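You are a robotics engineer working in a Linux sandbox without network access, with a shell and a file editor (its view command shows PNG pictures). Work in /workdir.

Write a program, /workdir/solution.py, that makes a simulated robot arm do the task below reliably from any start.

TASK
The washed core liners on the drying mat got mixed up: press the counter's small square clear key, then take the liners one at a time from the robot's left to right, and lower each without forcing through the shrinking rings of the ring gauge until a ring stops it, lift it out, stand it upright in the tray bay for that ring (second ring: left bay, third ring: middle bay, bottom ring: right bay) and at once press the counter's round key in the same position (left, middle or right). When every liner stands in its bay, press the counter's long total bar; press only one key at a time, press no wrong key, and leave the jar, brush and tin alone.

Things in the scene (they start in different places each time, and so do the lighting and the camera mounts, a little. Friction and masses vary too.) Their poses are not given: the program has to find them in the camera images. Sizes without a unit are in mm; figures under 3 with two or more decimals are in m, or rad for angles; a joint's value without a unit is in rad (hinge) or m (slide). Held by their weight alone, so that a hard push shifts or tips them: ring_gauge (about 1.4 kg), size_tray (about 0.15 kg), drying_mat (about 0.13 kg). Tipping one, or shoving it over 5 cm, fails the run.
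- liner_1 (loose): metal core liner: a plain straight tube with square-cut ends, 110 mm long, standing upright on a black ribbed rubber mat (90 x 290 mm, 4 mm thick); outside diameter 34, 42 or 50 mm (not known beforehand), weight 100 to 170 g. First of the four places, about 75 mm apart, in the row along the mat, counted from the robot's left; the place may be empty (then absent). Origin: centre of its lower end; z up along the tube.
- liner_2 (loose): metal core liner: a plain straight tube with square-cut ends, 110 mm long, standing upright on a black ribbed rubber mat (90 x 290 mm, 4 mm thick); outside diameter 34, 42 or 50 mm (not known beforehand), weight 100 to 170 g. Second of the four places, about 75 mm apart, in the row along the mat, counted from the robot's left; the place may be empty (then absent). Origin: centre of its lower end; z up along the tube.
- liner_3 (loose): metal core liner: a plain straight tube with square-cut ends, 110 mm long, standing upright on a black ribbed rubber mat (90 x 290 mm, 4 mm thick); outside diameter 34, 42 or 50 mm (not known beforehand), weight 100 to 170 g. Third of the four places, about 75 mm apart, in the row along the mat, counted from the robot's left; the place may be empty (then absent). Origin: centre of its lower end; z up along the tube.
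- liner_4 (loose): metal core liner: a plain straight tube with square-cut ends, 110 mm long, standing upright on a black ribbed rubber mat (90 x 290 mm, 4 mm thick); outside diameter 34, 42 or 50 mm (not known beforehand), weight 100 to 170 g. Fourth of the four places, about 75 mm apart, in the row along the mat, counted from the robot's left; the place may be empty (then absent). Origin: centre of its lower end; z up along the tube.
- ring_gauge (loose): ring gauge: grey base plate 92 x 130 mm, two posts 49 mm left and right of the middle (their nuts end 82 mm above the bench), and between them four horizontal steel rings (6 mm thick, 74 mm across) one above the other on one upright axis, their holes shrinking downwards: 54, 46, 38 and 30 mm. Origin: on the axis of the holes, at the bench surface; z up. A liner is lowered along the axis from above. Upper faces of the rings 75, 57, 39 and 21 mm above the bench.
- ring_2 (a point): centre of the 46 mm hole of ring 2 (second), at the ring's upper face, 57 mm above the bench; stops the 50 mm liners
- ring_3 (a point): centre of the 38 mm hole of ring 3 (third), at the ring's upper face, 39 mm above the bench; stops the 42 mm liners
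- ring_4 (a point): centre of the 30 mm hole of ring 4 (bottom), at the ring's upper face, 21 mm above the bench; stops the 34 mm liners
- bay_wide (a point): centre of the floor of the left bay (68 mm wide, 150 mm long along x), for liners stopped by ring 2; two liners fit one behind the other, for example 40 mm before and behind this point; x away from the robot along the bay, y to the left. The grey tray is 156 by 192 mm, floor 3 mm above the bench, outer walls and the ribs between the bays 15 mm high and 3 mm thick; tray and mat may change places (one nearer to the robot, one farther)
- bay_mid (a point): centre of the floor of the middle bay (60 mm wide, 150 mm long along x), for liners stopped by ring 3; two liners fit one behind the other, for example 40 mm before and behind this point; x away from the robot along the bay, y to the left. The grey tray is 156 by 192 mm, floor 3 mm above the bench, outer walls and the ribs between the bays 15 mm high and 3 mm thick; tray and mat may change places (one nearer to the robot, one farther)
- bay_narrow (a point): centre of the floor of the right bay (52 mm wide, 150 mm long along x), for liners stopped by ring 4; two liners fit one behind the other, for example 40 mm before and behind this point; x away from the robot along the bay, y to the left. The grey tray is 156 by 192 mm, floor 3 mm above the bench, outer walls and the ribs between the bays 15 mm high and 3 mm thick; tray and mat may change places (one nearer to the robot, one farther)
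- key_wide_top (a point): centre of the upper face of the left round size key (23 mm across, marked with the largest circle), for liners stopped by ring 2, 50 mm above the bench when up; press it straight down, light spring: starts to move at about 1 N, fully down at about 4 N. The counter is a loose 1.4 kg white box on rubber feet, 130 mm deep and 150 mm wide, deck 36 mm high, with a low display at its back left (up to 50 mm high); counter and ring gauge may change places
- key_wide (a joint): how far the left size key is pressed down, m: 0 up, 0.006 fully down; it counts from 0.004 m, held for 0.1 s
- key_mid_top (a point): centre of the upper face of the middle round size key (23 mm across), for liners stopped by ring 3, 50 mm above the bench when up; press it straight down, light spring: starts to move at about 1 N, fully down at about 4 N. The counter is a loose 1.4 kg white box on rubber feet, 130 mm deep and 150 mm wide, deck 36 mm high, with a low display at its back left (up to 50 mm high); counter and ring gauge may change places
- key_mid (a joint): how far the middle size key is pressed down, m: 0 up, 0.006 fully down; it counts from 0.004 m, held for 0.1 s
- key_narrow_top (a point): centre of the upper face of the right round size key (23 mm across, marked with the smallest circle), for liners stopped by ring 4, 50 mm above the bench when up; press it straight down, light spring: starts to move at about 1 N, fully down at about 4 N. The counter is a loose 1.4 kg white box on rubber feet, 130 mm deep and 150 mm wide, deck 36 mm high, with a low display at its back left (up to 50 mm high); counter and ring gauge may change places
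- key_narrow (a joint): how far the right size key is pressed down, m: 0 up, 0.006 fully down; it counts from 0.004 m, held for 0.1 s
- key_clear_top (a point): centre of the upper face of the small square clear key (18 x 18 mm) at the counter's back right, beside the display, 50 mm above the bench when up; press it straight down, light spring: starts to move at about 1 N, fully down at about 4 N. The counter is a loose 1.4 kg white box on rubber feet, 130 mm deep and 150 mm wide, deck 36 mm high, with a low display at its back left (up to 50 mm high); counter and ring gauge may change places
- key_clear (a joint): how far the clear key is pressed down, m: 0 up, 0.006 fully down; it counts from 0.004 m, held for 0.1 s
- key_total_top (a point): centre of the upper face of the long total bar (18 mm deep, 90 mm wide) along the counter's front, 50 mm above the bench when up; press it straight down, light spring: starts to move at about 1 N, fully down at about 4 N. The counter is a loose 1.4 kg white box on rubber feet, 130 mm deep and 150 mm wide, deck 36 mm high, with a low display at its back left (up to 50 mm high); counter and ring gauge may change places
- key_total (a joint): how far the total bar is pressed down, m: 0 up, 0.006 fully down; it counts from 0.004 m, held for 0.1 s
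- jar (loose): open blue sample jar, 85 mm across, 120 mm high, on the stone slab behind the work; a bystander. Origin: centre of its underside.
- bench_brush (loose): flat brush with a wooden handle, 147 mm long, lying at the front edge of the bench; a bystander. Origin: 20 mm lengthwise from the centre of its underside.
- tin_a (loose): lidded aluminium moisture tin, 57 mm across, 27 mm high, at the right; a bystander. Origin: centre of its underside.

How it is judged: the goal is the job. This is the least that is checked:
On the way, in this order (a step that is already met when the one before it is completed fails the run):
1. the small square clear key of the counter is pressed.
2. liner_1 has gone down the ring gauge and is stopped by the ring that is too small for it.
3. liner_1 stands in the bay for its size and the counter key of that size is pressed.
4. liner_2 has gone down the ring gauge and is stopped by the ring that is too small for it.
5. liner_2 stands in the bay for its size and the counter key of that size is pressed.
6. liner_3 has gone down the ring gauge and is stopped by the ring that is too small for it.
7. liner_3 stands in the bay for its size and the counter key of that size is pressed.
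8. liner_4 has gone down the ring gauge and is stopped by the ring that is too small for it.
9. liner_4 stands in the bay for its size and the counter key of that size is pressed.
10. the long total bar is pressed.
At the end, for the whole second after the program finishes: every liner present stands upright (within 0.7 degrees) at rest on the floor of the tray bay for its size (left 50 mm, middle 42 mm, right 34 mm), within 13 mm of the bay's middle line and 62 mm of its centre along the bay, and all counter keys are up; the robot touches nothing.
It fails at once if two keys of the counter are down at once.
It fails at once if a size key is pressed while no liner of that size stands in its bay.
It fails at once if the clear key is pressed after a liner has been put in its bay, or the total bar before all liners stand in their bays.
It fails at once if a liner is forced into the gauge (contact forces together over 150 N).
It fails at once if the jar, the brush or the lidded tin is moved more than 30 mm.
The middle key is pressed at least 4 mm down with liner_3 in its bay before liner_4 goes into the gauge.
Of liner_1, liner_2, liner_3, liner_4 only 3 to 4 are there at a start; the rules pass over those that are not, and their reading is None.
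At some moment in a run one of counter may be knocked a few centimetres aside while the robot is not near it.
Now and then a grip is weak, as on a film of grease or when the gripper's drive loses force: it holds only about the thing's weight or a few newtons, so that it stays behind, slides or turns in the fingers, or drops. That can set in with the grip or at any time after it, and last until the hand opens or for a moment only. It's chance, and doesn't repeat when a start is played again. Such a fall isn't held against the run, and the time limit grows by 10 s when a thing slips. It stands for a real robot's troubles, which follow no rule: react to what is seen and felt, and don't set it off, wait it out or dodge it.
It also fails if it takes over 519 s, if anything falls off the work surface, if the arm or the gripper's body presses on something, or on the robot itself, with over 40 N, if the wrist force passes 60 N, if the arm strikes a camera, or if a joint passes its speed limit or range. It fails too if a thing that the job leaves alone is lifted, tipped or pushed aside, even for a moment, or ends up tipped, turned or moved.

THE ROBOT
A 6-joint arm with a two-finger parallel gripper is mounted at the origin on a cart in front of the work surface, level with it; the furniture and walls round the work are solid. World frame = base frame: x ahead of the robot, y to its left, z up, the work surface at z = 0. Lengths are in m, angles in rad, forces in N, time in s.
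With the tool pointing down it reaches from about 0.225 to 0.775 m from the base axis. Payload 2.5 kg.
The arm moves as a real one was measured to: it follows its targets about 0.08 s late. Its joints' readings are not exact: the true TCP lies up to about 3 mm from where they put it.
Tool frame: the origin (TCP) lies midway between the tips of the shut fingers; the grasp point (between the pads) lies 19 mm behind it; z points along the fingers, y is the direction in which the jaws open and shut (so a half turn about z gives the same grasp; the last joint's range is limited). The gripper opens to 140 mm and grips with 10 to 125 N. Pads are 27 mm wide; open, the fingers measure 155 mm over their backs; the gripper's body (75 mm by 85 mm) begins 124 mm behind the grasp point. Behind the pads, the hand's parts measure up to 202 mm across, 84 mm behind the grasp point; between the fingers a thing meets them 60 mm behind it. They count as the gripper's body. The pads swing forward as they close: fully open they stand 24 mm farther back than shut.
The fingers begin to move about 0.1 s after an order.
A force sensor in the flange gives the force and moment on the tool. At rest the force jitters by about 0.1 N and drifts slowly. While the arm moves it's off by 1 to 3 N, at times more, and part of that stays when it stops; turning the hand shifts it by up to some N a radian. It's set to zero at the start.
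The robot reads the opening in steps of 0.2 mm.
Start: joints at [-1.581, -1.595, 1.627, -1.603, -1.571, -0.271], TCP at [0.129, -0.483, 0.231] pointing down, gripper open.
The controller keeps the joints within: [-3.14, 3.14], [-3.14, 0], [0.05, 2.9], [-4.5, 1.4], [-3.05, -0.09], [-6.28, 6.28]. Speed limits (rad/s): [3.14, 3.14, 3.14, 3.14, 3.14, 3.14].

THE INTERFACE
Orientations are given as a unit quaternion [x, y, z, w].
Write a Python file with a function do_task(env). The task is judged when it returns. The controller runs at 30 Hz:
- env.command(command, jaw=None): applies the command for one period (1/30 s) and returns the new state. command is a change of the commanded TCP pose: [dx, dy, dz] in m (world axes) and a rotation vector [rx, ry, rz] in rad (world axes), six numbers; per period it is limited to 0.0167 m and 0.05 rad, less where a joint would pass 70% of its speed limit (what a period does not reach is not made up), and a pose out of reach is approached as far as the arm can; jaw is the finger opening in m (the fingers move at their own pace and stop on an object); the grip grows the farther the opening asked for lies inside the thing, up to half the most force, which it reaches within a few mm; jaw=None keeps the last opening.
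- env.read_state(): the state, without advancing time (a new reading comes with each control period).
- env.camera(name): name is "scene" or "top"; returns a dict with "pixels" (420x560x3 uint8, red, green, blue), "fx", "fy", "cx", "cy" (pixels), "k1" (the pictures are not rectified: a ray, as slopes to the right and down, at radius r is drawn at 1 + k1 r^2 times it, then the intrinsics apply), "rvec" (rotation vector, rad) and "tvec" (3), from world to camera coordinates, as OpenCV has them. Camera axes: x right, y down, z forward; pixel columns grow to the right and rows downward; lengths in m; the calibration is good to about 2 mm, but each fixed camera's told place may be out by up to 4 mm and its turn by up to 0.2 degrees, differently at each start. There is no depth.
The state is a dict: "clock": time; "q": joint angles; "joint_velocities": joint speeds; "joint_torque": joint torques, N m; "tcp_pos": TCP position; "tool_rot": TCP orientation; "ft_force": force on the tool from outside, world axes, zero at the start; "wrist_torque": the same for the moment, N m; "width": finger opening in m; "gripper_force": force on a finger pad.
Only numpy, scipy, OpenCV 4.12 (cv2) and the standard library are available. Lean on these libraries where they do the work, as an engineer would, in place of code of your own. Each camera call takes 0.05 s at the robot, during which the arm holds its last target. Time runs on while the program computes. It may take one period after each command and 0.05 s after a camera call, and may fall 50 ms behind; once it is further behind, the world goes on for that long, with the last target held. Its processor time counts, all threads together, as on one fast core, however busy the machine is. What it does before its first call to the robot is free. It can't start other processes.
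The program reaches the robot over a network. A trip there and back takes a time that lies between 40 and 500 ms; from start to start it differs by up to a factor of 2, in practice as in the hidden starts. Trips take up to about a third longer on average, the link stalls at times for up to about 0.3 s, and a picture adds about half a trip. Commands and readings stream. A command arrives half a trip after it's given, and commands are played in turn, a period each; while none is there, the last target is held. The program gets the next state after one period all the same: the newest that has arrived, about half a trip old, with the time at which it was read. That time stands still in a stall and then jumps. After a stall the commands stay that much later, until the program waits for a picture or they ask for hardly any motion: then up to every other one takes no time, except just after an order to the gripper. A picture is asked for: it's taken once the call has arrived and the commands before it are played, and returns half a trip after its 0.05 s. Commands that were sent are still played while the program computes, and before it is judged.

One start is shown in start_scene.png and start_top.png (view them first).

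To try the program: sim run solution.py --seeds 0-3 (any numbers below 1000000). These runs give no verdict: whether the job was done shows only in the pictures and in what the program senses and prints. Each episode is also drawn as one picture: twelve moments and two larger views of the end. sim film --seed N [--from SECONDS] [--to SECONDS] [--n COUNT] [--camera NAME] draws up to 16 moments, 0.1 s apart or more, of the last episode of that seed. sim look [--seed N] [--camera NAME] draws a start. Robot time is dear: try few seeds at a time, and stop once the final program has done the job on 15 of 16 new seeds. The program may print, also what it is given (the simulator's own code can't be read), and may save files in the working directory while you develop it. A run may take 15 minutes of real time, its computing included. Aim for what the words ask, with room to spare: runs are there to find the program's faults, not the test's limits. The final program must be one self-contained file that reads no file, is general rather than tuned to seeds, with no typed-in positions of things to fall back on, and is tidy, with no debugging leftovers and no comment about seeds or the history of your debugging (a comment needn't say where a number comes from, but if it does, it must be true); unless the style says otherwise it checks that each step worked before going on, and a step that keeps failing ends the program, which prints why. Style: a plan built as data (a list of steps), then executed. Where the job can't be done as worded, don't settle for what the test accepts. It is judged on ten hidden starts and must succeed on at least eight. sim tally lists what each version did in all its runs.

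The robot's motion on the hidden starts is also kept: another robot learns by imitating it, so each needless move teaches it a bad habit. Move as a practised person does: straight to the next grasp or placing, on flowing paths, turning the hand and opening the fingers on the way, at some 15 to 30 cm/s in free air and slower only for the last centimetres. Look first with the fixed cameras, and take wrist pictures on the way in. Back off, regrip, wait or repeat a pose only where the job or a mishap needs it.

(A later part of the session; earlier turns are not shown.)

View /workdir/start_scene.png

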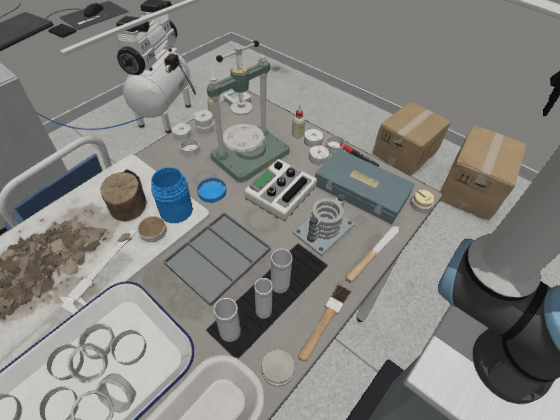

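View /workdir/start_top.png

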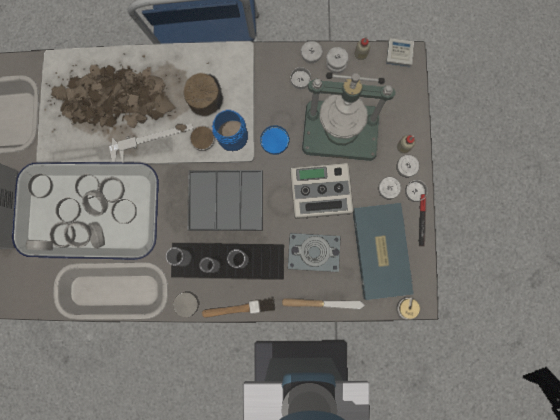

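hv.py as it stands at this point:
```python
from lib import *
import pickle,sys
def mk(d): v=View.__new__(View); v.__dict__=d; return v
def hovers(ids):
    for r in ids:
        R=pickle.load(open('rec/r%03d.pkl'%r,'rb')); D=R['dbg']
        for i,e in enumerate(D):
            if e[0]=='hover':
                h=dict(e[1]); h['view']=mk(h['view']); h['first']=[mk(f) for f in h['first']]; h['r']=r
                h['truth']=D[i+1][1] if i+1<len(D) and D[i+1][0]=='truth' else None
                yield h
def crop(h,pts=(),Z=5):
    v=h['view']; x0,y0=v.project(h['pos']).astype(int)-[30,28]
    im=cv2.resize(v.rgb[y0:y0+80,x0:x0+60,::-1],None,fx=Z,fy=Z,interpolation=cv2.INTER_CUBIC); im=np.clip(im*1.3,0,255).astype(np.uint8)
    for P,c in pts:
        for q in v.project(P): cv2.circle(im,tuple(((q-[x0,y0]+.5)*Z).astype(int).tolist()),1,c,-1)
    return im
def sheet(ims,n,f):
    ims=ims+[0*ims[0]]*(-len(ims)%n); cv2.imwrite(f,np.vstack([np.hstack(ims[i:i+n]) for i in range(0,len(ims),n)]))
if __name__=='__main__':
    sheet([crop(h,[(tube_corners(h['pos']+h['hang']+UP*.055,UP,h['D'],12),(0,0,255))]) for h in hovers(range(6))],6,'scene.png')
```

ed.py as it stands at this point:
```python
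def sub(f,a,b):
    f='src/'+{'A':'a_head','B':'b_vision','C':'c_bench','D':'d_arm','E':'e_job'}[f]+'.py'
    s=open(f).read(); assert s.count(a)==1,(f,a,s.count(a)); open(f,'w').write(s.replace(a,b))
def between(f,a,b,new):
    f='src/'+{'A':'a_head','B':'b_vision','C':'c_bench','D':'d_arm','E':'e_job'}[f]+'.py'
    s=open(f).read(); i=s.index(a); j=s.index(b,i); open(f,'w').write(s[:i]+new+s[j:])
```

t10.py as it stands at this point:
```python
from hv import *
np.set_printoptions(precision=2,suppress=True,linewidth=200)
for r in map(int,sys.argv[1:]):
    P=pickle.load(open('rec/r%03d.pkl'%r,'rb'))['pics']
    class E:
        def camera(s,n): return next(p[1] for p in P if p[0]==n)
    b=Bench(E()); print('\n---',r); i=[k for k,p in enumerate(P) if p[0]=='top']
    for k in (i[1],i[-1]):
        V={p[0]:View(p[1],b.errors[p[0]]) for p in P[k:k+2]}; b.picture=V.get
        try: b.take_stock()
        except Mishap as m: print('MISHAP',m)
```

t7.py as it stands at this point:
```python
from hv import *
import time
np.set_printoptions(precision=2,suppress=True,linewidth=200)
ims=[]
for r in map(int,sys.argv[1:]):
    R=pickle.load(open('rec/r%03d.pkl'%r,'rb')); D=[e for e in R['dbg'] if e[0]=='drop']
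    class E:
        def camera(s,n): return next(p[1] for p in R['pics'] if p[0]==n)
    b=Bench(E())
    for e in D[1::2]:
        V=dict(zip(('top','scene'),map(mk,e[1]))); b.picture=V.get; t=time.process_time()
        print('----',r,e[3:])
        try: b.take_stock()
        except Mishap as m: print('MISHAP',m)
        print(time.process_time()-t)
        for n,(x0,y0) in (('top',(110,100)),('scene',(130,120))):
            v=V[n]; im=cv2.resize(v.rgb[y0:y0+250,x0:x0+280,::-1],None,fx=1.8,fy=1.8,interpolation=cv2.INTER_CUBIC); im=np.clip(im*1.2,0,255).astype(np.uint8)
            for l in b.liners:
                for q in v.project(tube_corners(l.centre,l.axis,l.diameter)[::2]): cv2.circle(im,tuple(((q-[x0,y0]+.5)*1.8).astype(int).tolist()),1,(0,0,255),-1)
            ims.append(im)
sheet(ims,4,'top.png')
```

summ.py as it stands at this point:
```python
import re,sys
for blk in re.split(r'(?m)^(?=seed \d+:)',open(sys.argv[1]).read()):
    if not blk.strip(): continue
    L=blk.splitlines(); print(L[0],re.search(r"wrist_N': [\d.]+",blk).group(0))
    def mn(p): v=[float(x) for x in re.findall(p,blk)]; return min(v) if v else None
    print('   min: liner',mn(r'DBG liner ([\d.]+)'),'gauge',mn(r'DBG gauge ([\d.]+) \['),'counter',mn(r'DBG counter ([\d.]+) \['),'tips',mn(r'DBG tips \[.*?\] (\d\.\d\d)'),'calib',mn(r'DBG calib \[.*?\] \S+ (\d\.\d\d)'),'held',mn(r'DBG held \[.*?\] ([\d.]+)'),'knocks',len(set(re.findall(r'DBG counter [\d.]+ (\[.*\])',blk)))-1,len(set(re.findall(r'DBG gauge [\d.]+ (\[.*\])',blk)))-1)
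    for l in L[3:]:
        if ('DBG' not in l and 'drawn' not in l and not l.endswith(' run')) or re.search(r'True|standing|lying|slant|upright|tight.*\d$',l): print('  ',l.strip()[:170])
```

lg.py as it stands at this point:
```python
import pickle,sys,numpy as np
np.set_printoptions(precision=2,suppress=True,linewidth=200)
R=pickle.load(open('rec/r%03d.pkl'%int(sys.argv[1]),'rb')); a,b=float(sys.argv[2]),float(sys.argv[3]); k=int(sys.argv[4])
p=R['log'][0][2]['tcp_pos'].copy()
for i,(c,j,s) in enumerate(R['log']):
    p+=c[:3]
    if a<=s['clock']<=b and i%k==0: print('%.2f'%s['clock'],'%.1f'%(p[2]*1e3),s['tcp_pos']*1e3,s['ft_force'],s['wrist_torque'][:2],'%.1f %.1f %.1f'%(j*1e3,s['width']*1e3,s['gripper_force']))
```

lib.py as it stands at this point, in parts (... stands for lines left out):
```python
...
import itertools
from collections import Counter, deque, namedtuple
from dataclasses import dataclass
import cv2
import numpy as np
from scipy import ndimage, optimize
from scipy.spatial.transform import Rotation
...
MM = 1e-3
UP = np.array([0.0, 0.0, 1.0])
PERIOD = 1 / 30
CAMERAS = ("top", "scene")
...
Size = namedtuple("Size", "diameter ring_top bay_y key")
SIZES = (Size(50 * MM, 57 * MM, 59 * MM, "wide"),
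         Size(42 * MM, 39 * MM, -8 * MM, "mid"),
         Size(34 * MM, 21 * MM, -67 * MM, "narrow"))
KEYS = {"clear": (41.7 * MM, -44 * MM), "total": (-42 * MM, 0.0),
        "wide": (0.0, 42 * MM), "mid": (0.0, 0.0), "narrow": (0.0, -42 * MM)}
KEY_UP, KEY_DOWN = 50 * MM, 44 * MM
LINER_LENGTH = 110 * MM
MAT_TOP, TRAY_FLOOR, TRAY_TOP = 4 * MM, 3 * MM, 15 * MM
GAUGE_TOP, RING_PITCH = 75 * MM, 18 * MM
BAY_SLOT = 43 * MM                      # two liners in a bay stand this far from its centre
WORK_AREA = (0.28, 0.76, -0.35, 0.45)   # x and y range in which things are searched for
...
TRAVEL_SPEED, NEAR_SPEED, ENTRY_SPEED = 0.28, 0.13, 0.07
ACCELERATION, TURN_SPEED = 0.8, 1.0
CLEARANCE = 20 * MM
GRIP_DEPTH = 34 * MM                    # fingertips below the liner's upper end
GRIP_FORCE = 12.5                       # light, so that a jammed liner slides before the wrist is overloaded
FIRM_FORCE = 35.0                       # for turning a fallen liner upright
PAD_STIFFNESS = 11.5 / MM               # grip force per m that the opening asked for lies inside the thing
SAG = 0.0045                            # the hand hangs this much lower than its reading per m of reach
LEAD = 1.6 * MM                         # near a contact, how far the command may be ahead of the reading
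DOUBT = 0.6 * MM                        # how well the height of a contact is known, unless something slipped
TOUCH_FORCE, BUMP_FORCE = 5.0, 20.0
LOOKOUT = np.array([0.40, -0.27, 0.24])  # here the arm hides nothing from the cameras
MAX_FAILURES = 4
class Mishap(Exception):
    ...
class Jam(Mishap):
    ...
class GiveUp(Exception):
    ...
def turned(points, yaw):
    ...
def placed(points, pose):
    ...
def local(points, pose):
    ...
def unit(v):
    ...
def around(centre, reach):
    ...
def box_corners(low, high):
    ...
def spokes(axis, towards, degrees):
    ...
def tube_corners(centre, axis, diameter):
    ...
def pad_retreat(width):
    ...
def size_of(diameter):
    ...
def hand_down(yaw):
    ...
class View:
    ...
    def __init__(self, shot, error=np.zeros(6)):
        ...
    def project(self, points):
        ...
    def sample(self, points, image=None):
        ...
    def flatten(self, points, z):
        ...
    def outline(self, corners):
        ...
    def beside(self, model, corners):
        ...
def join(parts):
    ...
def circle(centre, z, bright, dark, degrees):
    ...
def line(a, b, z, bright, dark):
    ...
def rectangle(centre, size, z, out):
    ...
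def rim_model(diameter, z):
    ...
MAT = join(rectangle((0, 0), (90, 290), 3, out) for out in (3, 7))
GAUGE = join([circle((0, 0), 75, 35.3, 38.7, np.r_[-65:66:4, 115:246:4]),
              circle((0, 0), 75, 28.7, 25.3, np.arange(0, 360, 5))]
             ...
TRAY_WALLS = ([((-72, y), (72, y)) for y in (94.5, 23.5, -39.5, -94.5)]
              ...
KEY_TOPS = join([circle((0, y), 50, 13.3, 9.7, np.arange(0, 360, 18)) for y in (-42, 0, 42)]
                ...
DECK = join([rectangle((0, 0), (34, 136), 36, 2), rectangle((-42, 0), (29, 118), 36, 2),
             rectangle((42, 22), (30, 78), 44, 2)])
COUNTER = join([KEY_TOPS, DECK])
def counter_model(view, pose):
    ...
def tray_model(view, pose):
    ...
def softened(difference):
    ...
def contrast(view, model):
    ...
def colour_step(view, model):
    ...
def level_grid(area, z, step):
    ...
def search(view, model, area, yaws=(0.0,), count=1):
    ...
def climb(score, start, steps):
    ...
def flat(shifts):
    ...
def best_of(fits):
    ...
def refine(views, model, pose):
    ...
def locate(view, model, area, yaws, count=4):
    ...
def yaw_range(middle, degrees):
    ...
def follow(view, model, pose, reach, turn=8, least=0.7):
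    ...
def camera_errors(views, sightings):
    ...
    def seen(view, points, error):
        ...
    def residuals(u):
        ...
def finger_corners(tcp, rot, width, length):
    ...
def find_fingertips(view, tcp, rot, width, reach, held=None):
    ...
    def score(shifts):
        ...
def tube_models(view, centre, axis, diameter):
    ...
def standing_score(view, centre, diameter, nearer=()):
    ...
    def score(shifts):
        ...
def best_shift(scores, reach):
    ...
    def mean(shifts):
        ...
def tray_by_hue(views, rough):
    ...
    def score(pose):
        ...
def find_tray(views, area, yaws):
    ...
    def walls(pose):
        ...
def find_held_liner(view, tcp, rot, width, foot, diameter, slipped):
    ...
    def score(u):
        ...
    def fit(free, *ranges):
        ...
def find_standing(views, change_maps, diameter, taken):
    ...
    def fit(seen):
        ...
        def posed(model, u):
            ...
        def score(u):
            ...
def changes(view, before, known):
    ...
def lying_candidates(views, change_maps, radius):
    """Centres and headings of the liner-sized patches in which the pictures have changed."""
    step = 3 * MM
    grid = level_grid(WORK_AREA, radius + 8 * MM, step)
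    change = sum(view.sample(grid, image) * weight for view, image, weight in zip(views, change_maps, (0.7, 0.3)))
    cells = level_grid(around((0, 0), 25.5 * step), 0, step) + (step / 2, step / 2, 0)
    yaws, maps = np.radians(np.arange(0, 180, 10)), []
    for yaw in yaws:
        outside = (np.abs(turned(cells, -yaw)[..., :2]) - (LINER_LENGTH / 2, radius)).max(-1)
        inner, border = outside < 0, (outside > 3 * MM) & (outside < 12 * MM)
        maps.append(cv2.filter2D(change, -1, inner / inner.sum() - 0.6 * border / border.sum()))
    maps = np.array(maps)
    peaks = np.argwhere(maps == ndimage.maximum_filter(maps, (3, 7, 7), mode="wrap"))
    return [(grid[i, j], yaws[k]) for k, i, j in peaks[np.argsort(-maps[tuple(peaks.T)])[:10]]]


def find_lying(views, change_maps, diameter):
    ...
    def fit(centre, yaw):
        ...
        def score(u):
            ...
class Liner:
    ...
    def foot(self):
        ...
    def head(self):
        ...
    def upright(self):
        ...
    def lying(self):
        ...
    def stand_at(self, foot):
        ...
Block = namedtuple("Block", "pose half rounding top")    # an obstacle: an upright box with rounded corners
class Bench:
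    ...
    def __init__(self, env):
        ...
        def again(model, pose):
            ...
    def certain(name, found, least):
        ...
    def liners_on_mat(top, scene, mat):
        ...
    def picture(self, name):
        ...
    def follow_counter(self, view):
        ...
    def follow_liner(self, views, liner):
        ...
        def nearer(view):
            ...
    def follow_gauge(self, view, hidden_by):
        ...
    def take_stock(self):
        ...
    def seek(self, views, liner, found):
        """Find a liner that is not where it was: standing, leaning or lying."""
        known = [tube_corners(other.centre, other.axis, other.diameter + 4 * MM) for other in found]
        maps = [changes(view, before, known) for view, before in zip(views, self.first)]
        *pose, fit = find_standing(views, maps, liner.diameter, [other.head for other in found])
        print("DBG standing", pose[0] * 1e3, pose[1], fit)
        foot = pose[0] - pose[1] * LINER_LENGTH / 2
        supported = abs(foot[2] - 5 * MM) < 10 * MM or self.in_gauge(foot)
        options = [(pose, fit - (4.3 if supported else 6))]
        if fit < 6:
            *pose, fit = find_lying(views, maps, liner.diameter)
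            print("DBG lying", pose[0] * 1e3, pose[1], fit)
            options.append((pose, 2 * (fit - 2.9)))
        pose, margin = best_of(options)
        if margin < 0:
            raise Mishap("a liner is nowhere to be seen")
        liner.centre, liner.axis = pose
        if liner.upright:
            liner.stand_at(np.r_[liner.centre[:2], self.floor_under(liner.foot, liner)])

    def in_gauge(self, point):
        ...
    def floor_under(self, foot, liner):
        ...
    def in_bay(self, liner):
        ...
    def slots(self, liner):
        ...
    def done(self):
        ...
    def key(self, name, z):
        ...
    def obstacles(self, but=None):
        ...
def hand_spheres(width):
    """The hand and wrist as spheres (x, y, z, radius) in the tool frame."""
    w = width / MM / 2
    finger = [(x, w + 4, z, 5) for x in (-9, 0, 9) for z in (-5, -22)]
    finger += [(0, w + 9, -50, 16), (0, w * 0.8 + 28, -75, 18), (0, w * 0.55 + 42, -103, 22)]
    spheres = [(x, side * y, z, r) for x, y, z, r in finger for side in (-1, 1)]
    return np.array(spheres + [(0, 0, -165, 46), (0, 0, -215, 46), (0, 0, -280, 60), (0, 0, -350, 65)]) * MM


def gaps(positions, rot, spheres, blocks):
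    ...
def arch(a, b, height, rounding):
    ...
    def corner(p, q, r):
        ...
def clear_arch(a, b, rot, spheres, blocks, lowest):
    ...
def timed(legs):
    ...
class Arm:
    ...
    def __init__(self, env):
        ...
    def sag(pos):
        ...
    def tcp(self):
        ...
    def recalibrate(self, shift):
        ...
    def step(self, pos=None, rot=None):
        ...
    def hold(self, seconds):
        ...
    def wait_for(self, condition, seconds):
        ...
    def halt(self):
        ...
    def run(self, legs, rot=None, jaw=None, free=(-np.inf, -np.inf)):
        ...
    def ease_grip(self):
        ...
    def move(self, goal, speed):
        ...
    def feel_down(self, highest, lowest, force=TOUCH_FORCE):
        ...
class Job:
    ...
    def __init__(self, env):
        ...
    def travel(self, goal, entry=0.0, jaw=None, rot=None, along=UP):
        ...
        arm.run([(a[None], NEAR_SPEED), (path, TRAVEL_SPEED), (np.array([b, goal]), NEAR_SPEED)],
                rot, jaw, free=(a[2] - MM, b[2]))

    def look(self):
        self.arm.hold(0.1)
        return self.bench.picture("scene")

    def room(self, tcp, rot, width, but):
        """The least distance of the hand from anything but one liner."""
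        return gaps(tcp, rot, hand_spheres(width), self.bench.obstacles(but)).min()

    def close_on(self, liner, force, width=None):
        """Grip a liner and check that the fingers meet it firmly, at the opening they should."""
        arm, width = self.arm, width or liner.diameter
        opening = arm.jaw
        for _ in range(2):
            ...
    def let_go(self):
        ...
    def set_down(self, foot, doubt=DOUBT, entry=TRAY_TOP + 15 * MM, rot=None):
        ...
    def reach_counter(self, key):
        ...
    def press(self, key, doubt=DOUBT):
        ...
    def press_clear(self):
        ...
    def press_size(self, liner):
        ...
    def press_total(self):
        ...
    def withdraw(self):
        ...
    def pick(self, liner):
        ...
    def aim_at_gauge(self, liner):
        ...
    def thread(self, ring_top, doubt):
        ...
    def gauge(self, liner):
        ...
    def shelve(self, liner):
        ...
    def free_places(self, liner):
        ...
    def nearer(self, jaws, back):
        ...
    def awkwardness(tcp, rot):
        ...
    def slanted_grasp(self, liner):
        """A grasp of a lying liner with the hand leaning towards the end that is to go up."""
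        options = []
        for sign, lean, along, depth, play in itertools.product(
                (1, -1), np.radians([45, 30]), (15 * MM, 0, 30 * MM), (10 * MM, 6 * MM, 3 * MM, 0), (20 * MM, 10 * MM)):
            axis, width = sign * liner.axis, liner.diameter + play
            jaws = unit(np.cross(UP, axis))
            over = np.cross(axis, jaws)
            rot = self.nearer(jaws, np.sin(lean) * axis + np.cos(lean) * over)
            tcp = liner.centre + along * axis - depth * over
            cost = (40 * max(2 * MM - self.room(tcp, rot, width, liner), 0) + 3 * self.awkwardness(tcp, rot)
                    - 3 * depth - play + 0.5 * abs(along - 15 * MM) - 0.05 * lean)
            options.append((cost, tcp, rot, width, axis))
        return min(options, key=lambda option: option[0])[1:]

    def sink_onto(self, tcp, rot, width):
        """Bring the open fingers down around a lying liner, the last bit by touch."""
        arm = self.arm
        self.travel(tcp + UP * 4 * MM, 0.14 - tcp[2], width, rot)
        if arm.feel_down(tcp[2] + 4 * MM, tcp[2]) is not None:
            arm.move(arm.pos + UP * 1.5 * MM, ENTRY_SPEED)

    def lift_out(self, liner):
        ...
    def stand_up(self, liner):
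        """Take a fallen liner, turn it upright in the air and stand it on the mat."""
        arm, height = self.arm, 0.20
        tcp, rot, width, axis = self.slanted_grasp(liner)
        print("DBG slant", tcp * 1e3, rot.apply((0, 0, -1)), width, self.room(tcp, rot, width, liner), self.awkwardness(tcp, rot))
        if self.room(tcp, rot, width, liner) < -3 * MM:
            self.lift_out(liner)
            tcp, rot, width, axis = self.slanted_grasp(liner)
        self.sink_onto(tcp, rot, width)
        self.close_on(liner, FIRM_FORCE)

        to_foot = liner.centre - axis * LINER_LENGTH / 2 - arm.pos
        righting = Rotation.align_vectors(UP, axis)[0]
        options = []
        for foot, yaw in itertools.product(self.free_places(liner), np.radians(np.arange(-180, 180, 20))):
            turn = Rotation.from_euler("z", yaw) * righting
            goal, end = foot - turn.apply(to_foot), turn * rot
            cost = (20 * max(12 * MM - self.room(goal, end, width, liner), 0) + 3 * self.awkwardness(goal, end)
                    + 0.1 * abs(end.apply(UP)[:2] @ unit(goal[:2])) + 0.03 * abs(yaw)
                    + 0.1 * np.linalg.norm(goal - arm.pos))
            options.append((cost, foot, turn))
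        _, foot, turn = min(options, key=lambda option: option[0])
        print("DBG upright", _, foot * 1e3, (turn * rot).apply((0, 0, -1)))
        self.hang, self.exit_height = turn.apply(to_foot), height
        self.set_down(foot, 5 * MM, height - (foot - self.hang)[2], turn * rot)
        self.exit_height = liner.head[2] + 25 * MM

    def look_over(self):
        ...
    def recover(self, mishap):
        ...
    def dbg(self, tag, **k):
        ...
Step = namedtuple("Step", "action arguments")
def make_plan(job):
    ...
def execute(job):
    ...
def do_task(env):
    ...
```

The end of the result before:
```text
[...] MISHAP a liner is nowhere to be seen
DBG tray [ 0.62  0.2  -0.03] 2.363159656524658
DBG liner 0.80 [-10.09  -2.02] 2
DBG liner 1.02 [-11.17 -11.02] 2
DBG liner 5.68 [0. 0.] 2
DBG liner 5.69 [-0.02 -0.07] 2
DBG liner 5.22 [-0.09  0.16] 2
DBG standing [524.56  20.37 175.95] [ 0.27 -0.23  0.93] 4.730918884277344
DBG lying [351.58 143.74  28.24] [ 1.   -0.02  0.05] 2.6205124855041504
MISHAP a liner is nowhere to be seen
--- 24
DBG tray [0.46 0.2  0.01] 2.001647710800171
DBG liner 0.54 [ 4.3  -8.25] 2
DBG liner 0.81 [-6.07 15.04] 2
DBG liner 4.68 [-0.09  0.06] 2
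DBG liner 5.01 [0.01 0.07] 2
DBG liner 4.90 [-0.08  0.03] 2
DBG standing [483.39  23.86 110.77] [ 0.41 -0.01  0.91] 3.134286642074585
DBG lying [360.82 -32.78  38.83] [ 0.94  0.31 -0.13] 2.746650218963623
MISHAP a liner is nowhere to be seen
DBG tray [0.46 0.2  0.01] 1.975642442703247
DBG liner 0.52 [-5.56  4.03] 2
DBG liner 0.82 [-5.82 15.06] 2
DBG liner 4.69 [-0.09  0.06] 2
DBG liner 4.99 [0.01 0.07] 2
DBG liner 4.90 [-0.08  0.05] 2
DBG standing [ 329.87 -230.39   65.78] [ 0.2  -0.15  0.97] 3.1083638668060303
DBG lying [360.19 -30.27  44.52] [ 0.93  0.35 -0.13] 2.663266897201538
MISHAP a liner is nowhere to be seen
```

```bash
cd /workdir; cat > t11.py <<'E'
from hv import *
np.set_printoptions(precision=2,suppress=True,linewidth=200)
ims=[]
for r in (26,25):
    P=pickle.load(open('rec/r%03d.pkl'%r,'rb'))['pics']
    class E:
        def camera(s,n): return next(p[1] for p in P if p[0]==n)
    b=Bench(E()); V=[View(p[1],b.errors[p[0]]) for p in P[-2:]]
    maps=[changes(v,f,[tube_corners(o.centre,o.axis,o.diameter+.004) for o in b.liners[1:]]) for v,f in zip(V,b.first)]
    print(); [print(c*1e3,np.degrees(y)) for c,y in lying_candidates(V,maps,.021)]
    g=level_grid(WORK_AREA,.029,.001)
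    for v,m in zip(V,maps): ims.append(np.clip(v.sample(g,m)[::-1,::-1]*255,0,255).astype(np.uint8))
sheet(ims,2,'top.png')
E
python3 t11.py
```

View /workdir/top.png

```text
DBG mat 2.22 DBG gauge 1.67 DBG counter 1.88 DBG(2.0 5.0) DBG(1.9 4.9) DBG(1.7 5.8) DBG(1.6 6.0) DBG tray 1.53 
[637. 307.  29.] 0.0
[589. 307.  29.] 0.0
[ 574. -104.   29.] 170.0
[ 358. -296.   29.] 160.0
[676. -65.  29.] 90.0
[676. -26.  29.] 90.0
[ 637. -104.   29.] 0.0
[670. 106.  29.] 80.0
[ 382. -302.   29.] 170.0
[673.  16.  29.] 100.0
DBG mat 2.24 DBG gauge 1.30 DBG counter 1.99 DBG(1.9 3.7) DBG(1.8 5.2) DBG(1.5 5.8) DBG(1.5 6.4) DBG tray 2.39 
[367. 172.  29.] 130.0
[328. 163.  29.] 80.0
[397. 103.  29.] 90.0
[358. 136.  29.] 10.0
[445. -71.  29.] 90.0
[535.  73.  29.] 119.99999999999999
[430.  13.  29.] 0.0
[ 454. -107.   29.] 0.0
[445. -23.  29.] 90.0
[355. 163.  29.] 100.0
```

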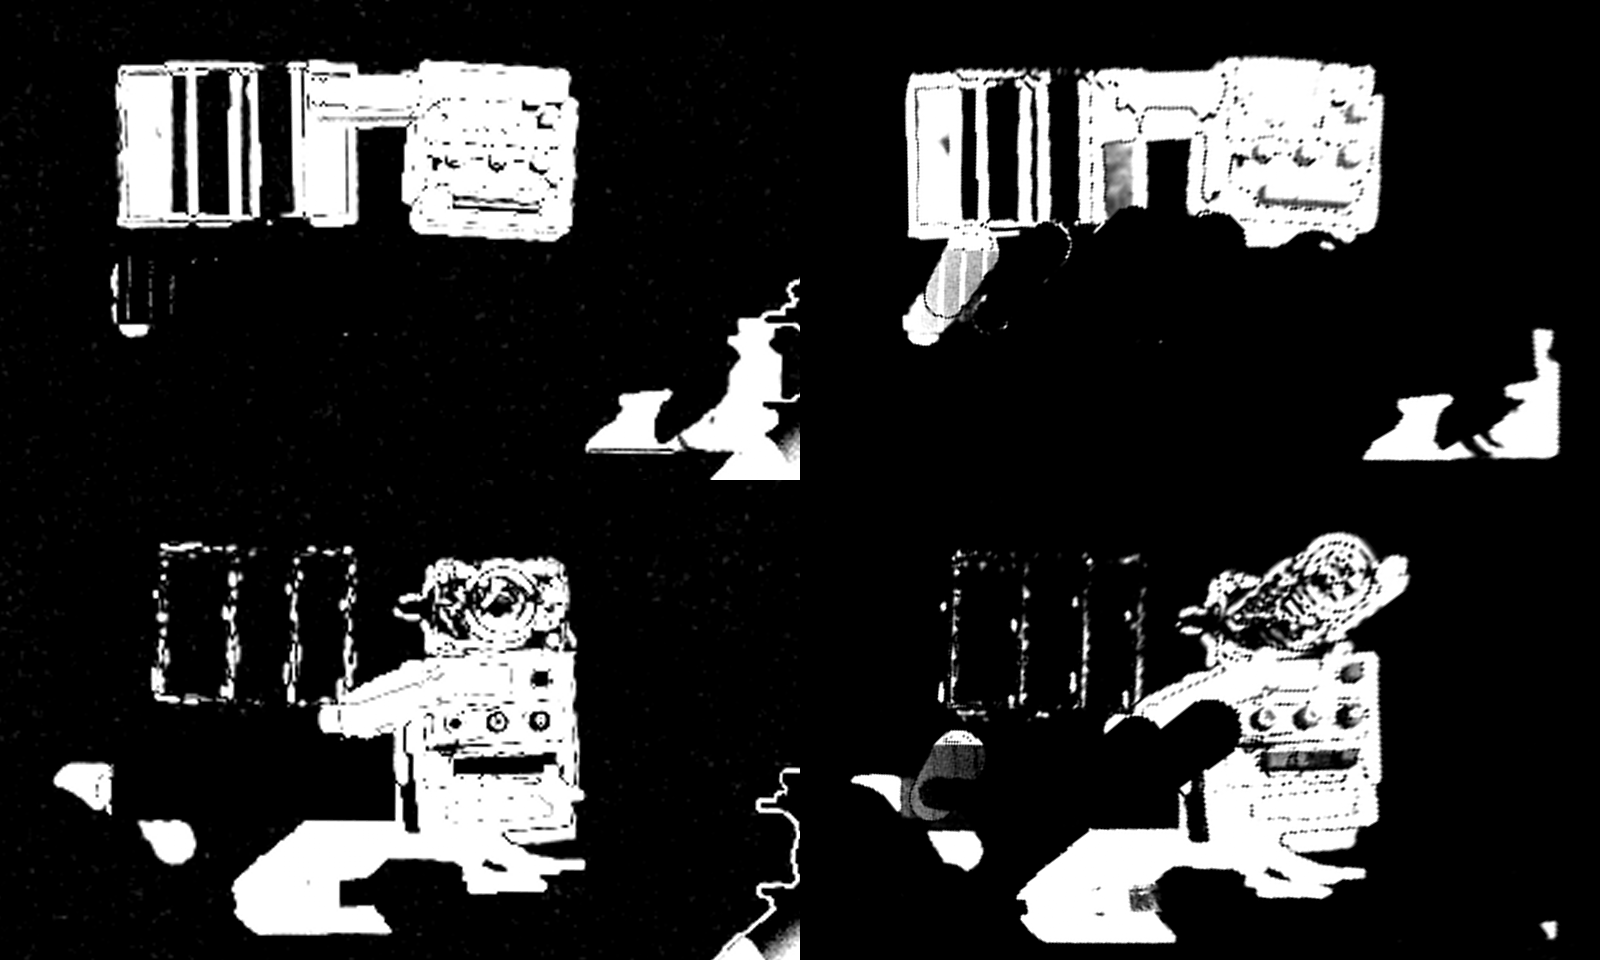

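```bash
cd /workdir; python3 - <<'E'
from ed import *
sub('B','''    """Centres and headings of the liner-sized patches in which the pictures have changed."""''','''    """Centres and headings of liner-sized patches that have changed, or are shaded like a tube."""''')
sub('B','''    return [(grid[i, j], yaws[k]) for k, i, j in peaks[np.argsort(-maps[tuple(peaks.T)])[:10]]]
''','''    changed = [(grid[i, j], yaws[k]) for k, i, j in peaks[np.argsort(-maps[tuple(peaks.T)])[:6]]]
    r, z = radius / MM, grid[0, 0, 2]
    shading = join([line((-50, 0), (50, 0), z / MM, side * r * 0.5, side * (r - 1)) for side in (-1, 1)]
                   + [line((x, -r * 0.6), (x, r * 0.6), z / MM + r, side, 0) for x in (-43, 43) for side in (-5, 5)])
    return changed + [(np.r_[pose[:2], z], pose[2]) for pose in search(views[0], shading, WORK_AREA, yaws, 8)
                      if views[0].sample(np.r_[pose[:2], z][None], change_maps[0])[0] > 0.3]
''')
sub('C','(fit - 2.9)','(fit - 3.1)')
sub('E','''    def room(self, tcp, rot, width, but):
        """The least distance of the hand from anything but one liner."""
        return gaps(tcp, rot, hand_spheres(width), self.bench.obstacles(but)).min()
''','''    def room(self, tcp, rot, width, liner):
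        """The least distance of the hand from anything but a liner, as it closes on that from an opening."""
        shut = liner.diameter if width < LINER_LENGTH else LINER_LENGTH
        return gaps(tcp, rot, np.r_[hand_spheres(width), hand_spheres(shut)], self.bench.obstacles(liner)).min()
''')
sub('E','if self.room(tcp, rot, width, liner) < -3 * MM:','if self.room(tcp, rot, width, liner) < -1.5 * MM:')
E
cat src/[a-e]_*.py > lib.py; python3 t10.py 26 23 25 24 | grep  -e lying -e MISHAP -e '^--';  python3 t7.py 7 8 | grep -e lying -e MISHAP
```

```text
--- 26
DBG lying [574.3  304.56  21.8 ] [ 1.    0.07 -0.03] 4.4676923751831055
DBG lying [665.86  82.35  20.45] [-0.02  1.   -0.  ] 4.154245853424072
--- 23
DBG lying [524.4  152.02  31.67] [-0.53  0.83 -0.17] 3.5397448539733887
DBG lying [517.95 145.36  21.31] [-0.04  1.    0.01] 4.666619300842285
--- 25
DBG lying [351.53 143.34  28.1 ] [ 1.   -0.01  0.04] 2.690519332885742
MISHAP a liner is nowhere to be seen
DBG lying [351.58 143.74  28.24] [ 1.   -0.02  0.05] 2.6205124855041504
MISHAP a liner is nowhere to be seen
--- 24
DBG lying [766.99 105.01  29.03] [-0.01  1.    0.05] 2.190337657928467
MISHAP a liner is nowhere to be seen
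DBG lying [401.69 -54.99  37.68] [-0.27  0.91 -0.32] 2.189225673675537
MISHAP a liner is nowhere to be seen
DBG lying [556.01 -16.48  22.34] [0.09 1.   0.01] 4.169160842895508
DBG lying [462.7  320.78  31.9 ] [ 0.07  0.98 -0.16] 4.220786094665527
DBG lying [556.08 -16.59  22.12] [0.1 1.  0. ] 4.1735358238220215
DBG lying [465.1  320.62  30.15] [ 0.08  0.98 -0.17] 4.256386756896973
DBG lying [556.24 -16.71  22.4 ] [ 0.09  1.   -0.  ] 4.187902450561523
DBG lying [ 350.66 -120.81   32.36] [ 0.92  0.39 -0.02] 3.5377907752990723
DBG lying [579.93 253.86  30.37] [ 0.87  0.47 -0.14] 4.34696102142334
DBG lying [645.84  72.55  26.12] [-0.9   0.43 -0.02] 4.1885271072387695
DBG lying [579.54 257.92  25.01] [ 0.89  0.44 -0.14] 3.5764987468719482
DBG lying [582.18 255.86  27.49] [ 0.89  0.45 -0.13] 4.299498558044434
DBG lying [646.07  73.51  21.54] [-0.92  0.4  -0.01] 4.033191680908203
```

```bash
cd /workdir; python3 - <<'E'
from ed import *
sub('D','[(x, w + 4, z, 5) for x in (-9, 0, 9) for z in (-5, -22)]','[(x, w + 4, z, 4) for x in (-10, -3, 3, 10) for z in (-4, -12, -24)]')
sub('E','(10 * MM, 6 * MM, 3 * MM, 0), (20','np.array([10, 6, 3, 0, -2]) * MM, (20')
sub('E','arm.feel_down(tcp[2] + 4 * MM, tcp[2]) is','arm.feel_down(tcp[2] + 4 * MM, tcp[2] + LEAD) is')
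E
cat src/[a-e]_*.py > lib.py; (cat lib.py src/z_dev.py sliptail.py; echo "SALT=1;WIN=(20,50);PLAN={('carry',0):20}") > dev.py; sim run dev.py --seeds 31-31 > out.txt;  (cat lib.py src/z_dev.py sliptail.py; echo "SALT=1;WIN=(22,42);PLAN={('shelve',1):20}") > dev.py; sim run dev.py --seeds 34-35 >> out.txt; (sed 's/if self.room(tcp, rot, width, liner) < -1.5 \* MM:/if True:/' lib.py; cat src/z_dev.py sliptail.py; echo "SALT=0;WIN=(18,32);PLAN={('shelve',0):20}") > dev.py; sim run dev.py --seeds 11-11 >> out.txt; python3 summ.py out.txt
```

```text
seed 31: ran (119.85 s, 6.67 s of it while the program computed) wrist_N': 16.67
   min: liner 0.69 gauge 1.25 counter 1.49 tips 2.02 calib 1.8 held 2.0 knocks 1 0
   INJECT 20 11.475
   12.8 s, gauge: the liner has left the fingers
   DBG standing [ 334.74 -224.4   105.84] [ 0.17 -0.12  0.98] 3.977163791656494
   DBG lying [574.61 305.96  22.21] [ 1.    0.03 -0.03] 4.275764465332031
   DBG slant [574.52 305.96  19.21] [-0.47 -0.01  0.88] 0.062 0.0019313583102977122 0
   DBG upright 0.07371998511604677 [478.42 303.39   4.  ] [-0.46  0.74  0.5 ]
   26.6 s, stand_up: the liner has left the fingers
   DBG standing [ 331.76 -235.62   64.68] [ 0.21 -0.1   0.97] 4.491905689239502
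   DBG lying [571.8  308.93  23.21] [ 1.    0.05 -0.03] 4.451942443847656
   DBG slant [571.8  308.93  23.21] [-0.47 -0.02  0.88] 0.062 0.003387645106402726 0
   DBG upright 0.07323550815094457 [478.42 303.39   4.  ] [-0.47  0.73  0.5 ]
   Done. Liners from left to right: mid, narrow, mid, wide
   rec/r027.pkl
seed 34: ran (121.89 s, 7.24 s of it while the program computed) wrist_N': 15.42
   min: liner 1.37 gauge 1.07 counter 1.59 tips 2.0 calib 2.03 held 2.56 knocks 0 0
   INJECT 20 35.475
   36.8 s, shelve: the liner has left the fingers
   DBG standing [ 333.66 -235.87   65.3 ] [ 0.15 -0.11  0.98] 3.553128480911255
   DBG lying [511.23 246.11  33.37] [-0.17  0.96 -0.21] 4.76296329498291
   DBG slant [514.08 229.57  26.79] [ 0.09 -0.53  0.84] 0.062 0.005748921393486865 0
   DBG upright 0.018764231087399406 [607.86 169.43   4.  ] [-0.12  0.7   0.71]
   50.7 s, stand_up: the liner has left the fingers
   DBG standing [ 333.64 -235.97   65.32] [ 0.15 -0.11  0.98] 3.505624294281006
   DBG lying [509.51 246.03  33.51] [-0.18  0.96 -0.21] 4.886994361877441
   DBG slant [512.53 229.52  26.93] [ 0.1  -0.53  0.84] 0.062 0.005958060172310481 0
   DBG upright 0.018149065634151057 [607.86 169.43   4.  ] [-0.13  0.7   0.71]
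   64.5 s, stand_up: the liner has left the fingers
   DBG standing [ 333.67 -235.86   65.35] [ 0.15 -0.11  0.98] 3.486560821533203
   DBG lying [508.14 246.07  33.02] [-0.18  0.96 -0.2 ] 4.781299114227295
   DBG slant [511.2  229.62  26.3 ] [ 0.1  -0.54  0.84] 0.062 0.005480403822669679 0
   DBG upright 0.01805186077491586 [607.86 169.43   4.  ] [-0.13  0.7   0.71]
   Done. Liners from left to right: mid, mid, wide
   rec/r029.pkl
seed 35: ran (91.72 s, 3.41 s of it while the program computed) wrist_N': 21.28
   min: liner 1.84 gauge 1.43 counter 1.41 tips 2.44 calib 2.35 held 2.57 knocks 0 0
   INJECT 20 32.175
   33.4 s, shelve: the liner has left the fingers
   41.2 s, pick: the fingers get no firm hold of the liner
   DBG standing [439.62  75.61 204.94] [0.2  0.1  0.97] 3.435170888900757
   DBG lying [570.01 268.58  32.31] [-0.03  0.99  0.17] 4.198057651519775
   DBG slant [569.46 285.02  24.93] [-0.01  0.35  0.94] 0.062 0.009944256512478008 0
   DBG upright 0.03432456934184154 [458.87 246.13   4.  ] [ 0.32 -0.8   0.5 ]
   Done. Liners from left to right: mid, mid, wide
   rec/r028.pkl
seed 11: stopped at 30.53 s: the force at the wrist passed 60 N (30.53 s, 2.98 s of it while the program computed) wrist_N': 72.79
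   min: liner 1.43 gauge 1.09 counter 1.81 tips 2.36 calib 2.15 held 2.72 knocks 0 0
   INJECT 20 17.6083
   18.9 s, shelve: the liner has left the fingers
   DBG standing [572.68   3.92  78.5 ] [ 0.01 -0.37  0.93] 3.1760060787200928
   DBG lying [390.55 -84.61  21.48] [-0.35  0.94  0.  ] 3.818800687789917
   DBG slant [395.81 -98.62  11.42] [ 0.25 -0.66  0.7 ] 0.062 0.003141146020311265 0
   rec/r030.pkl
```

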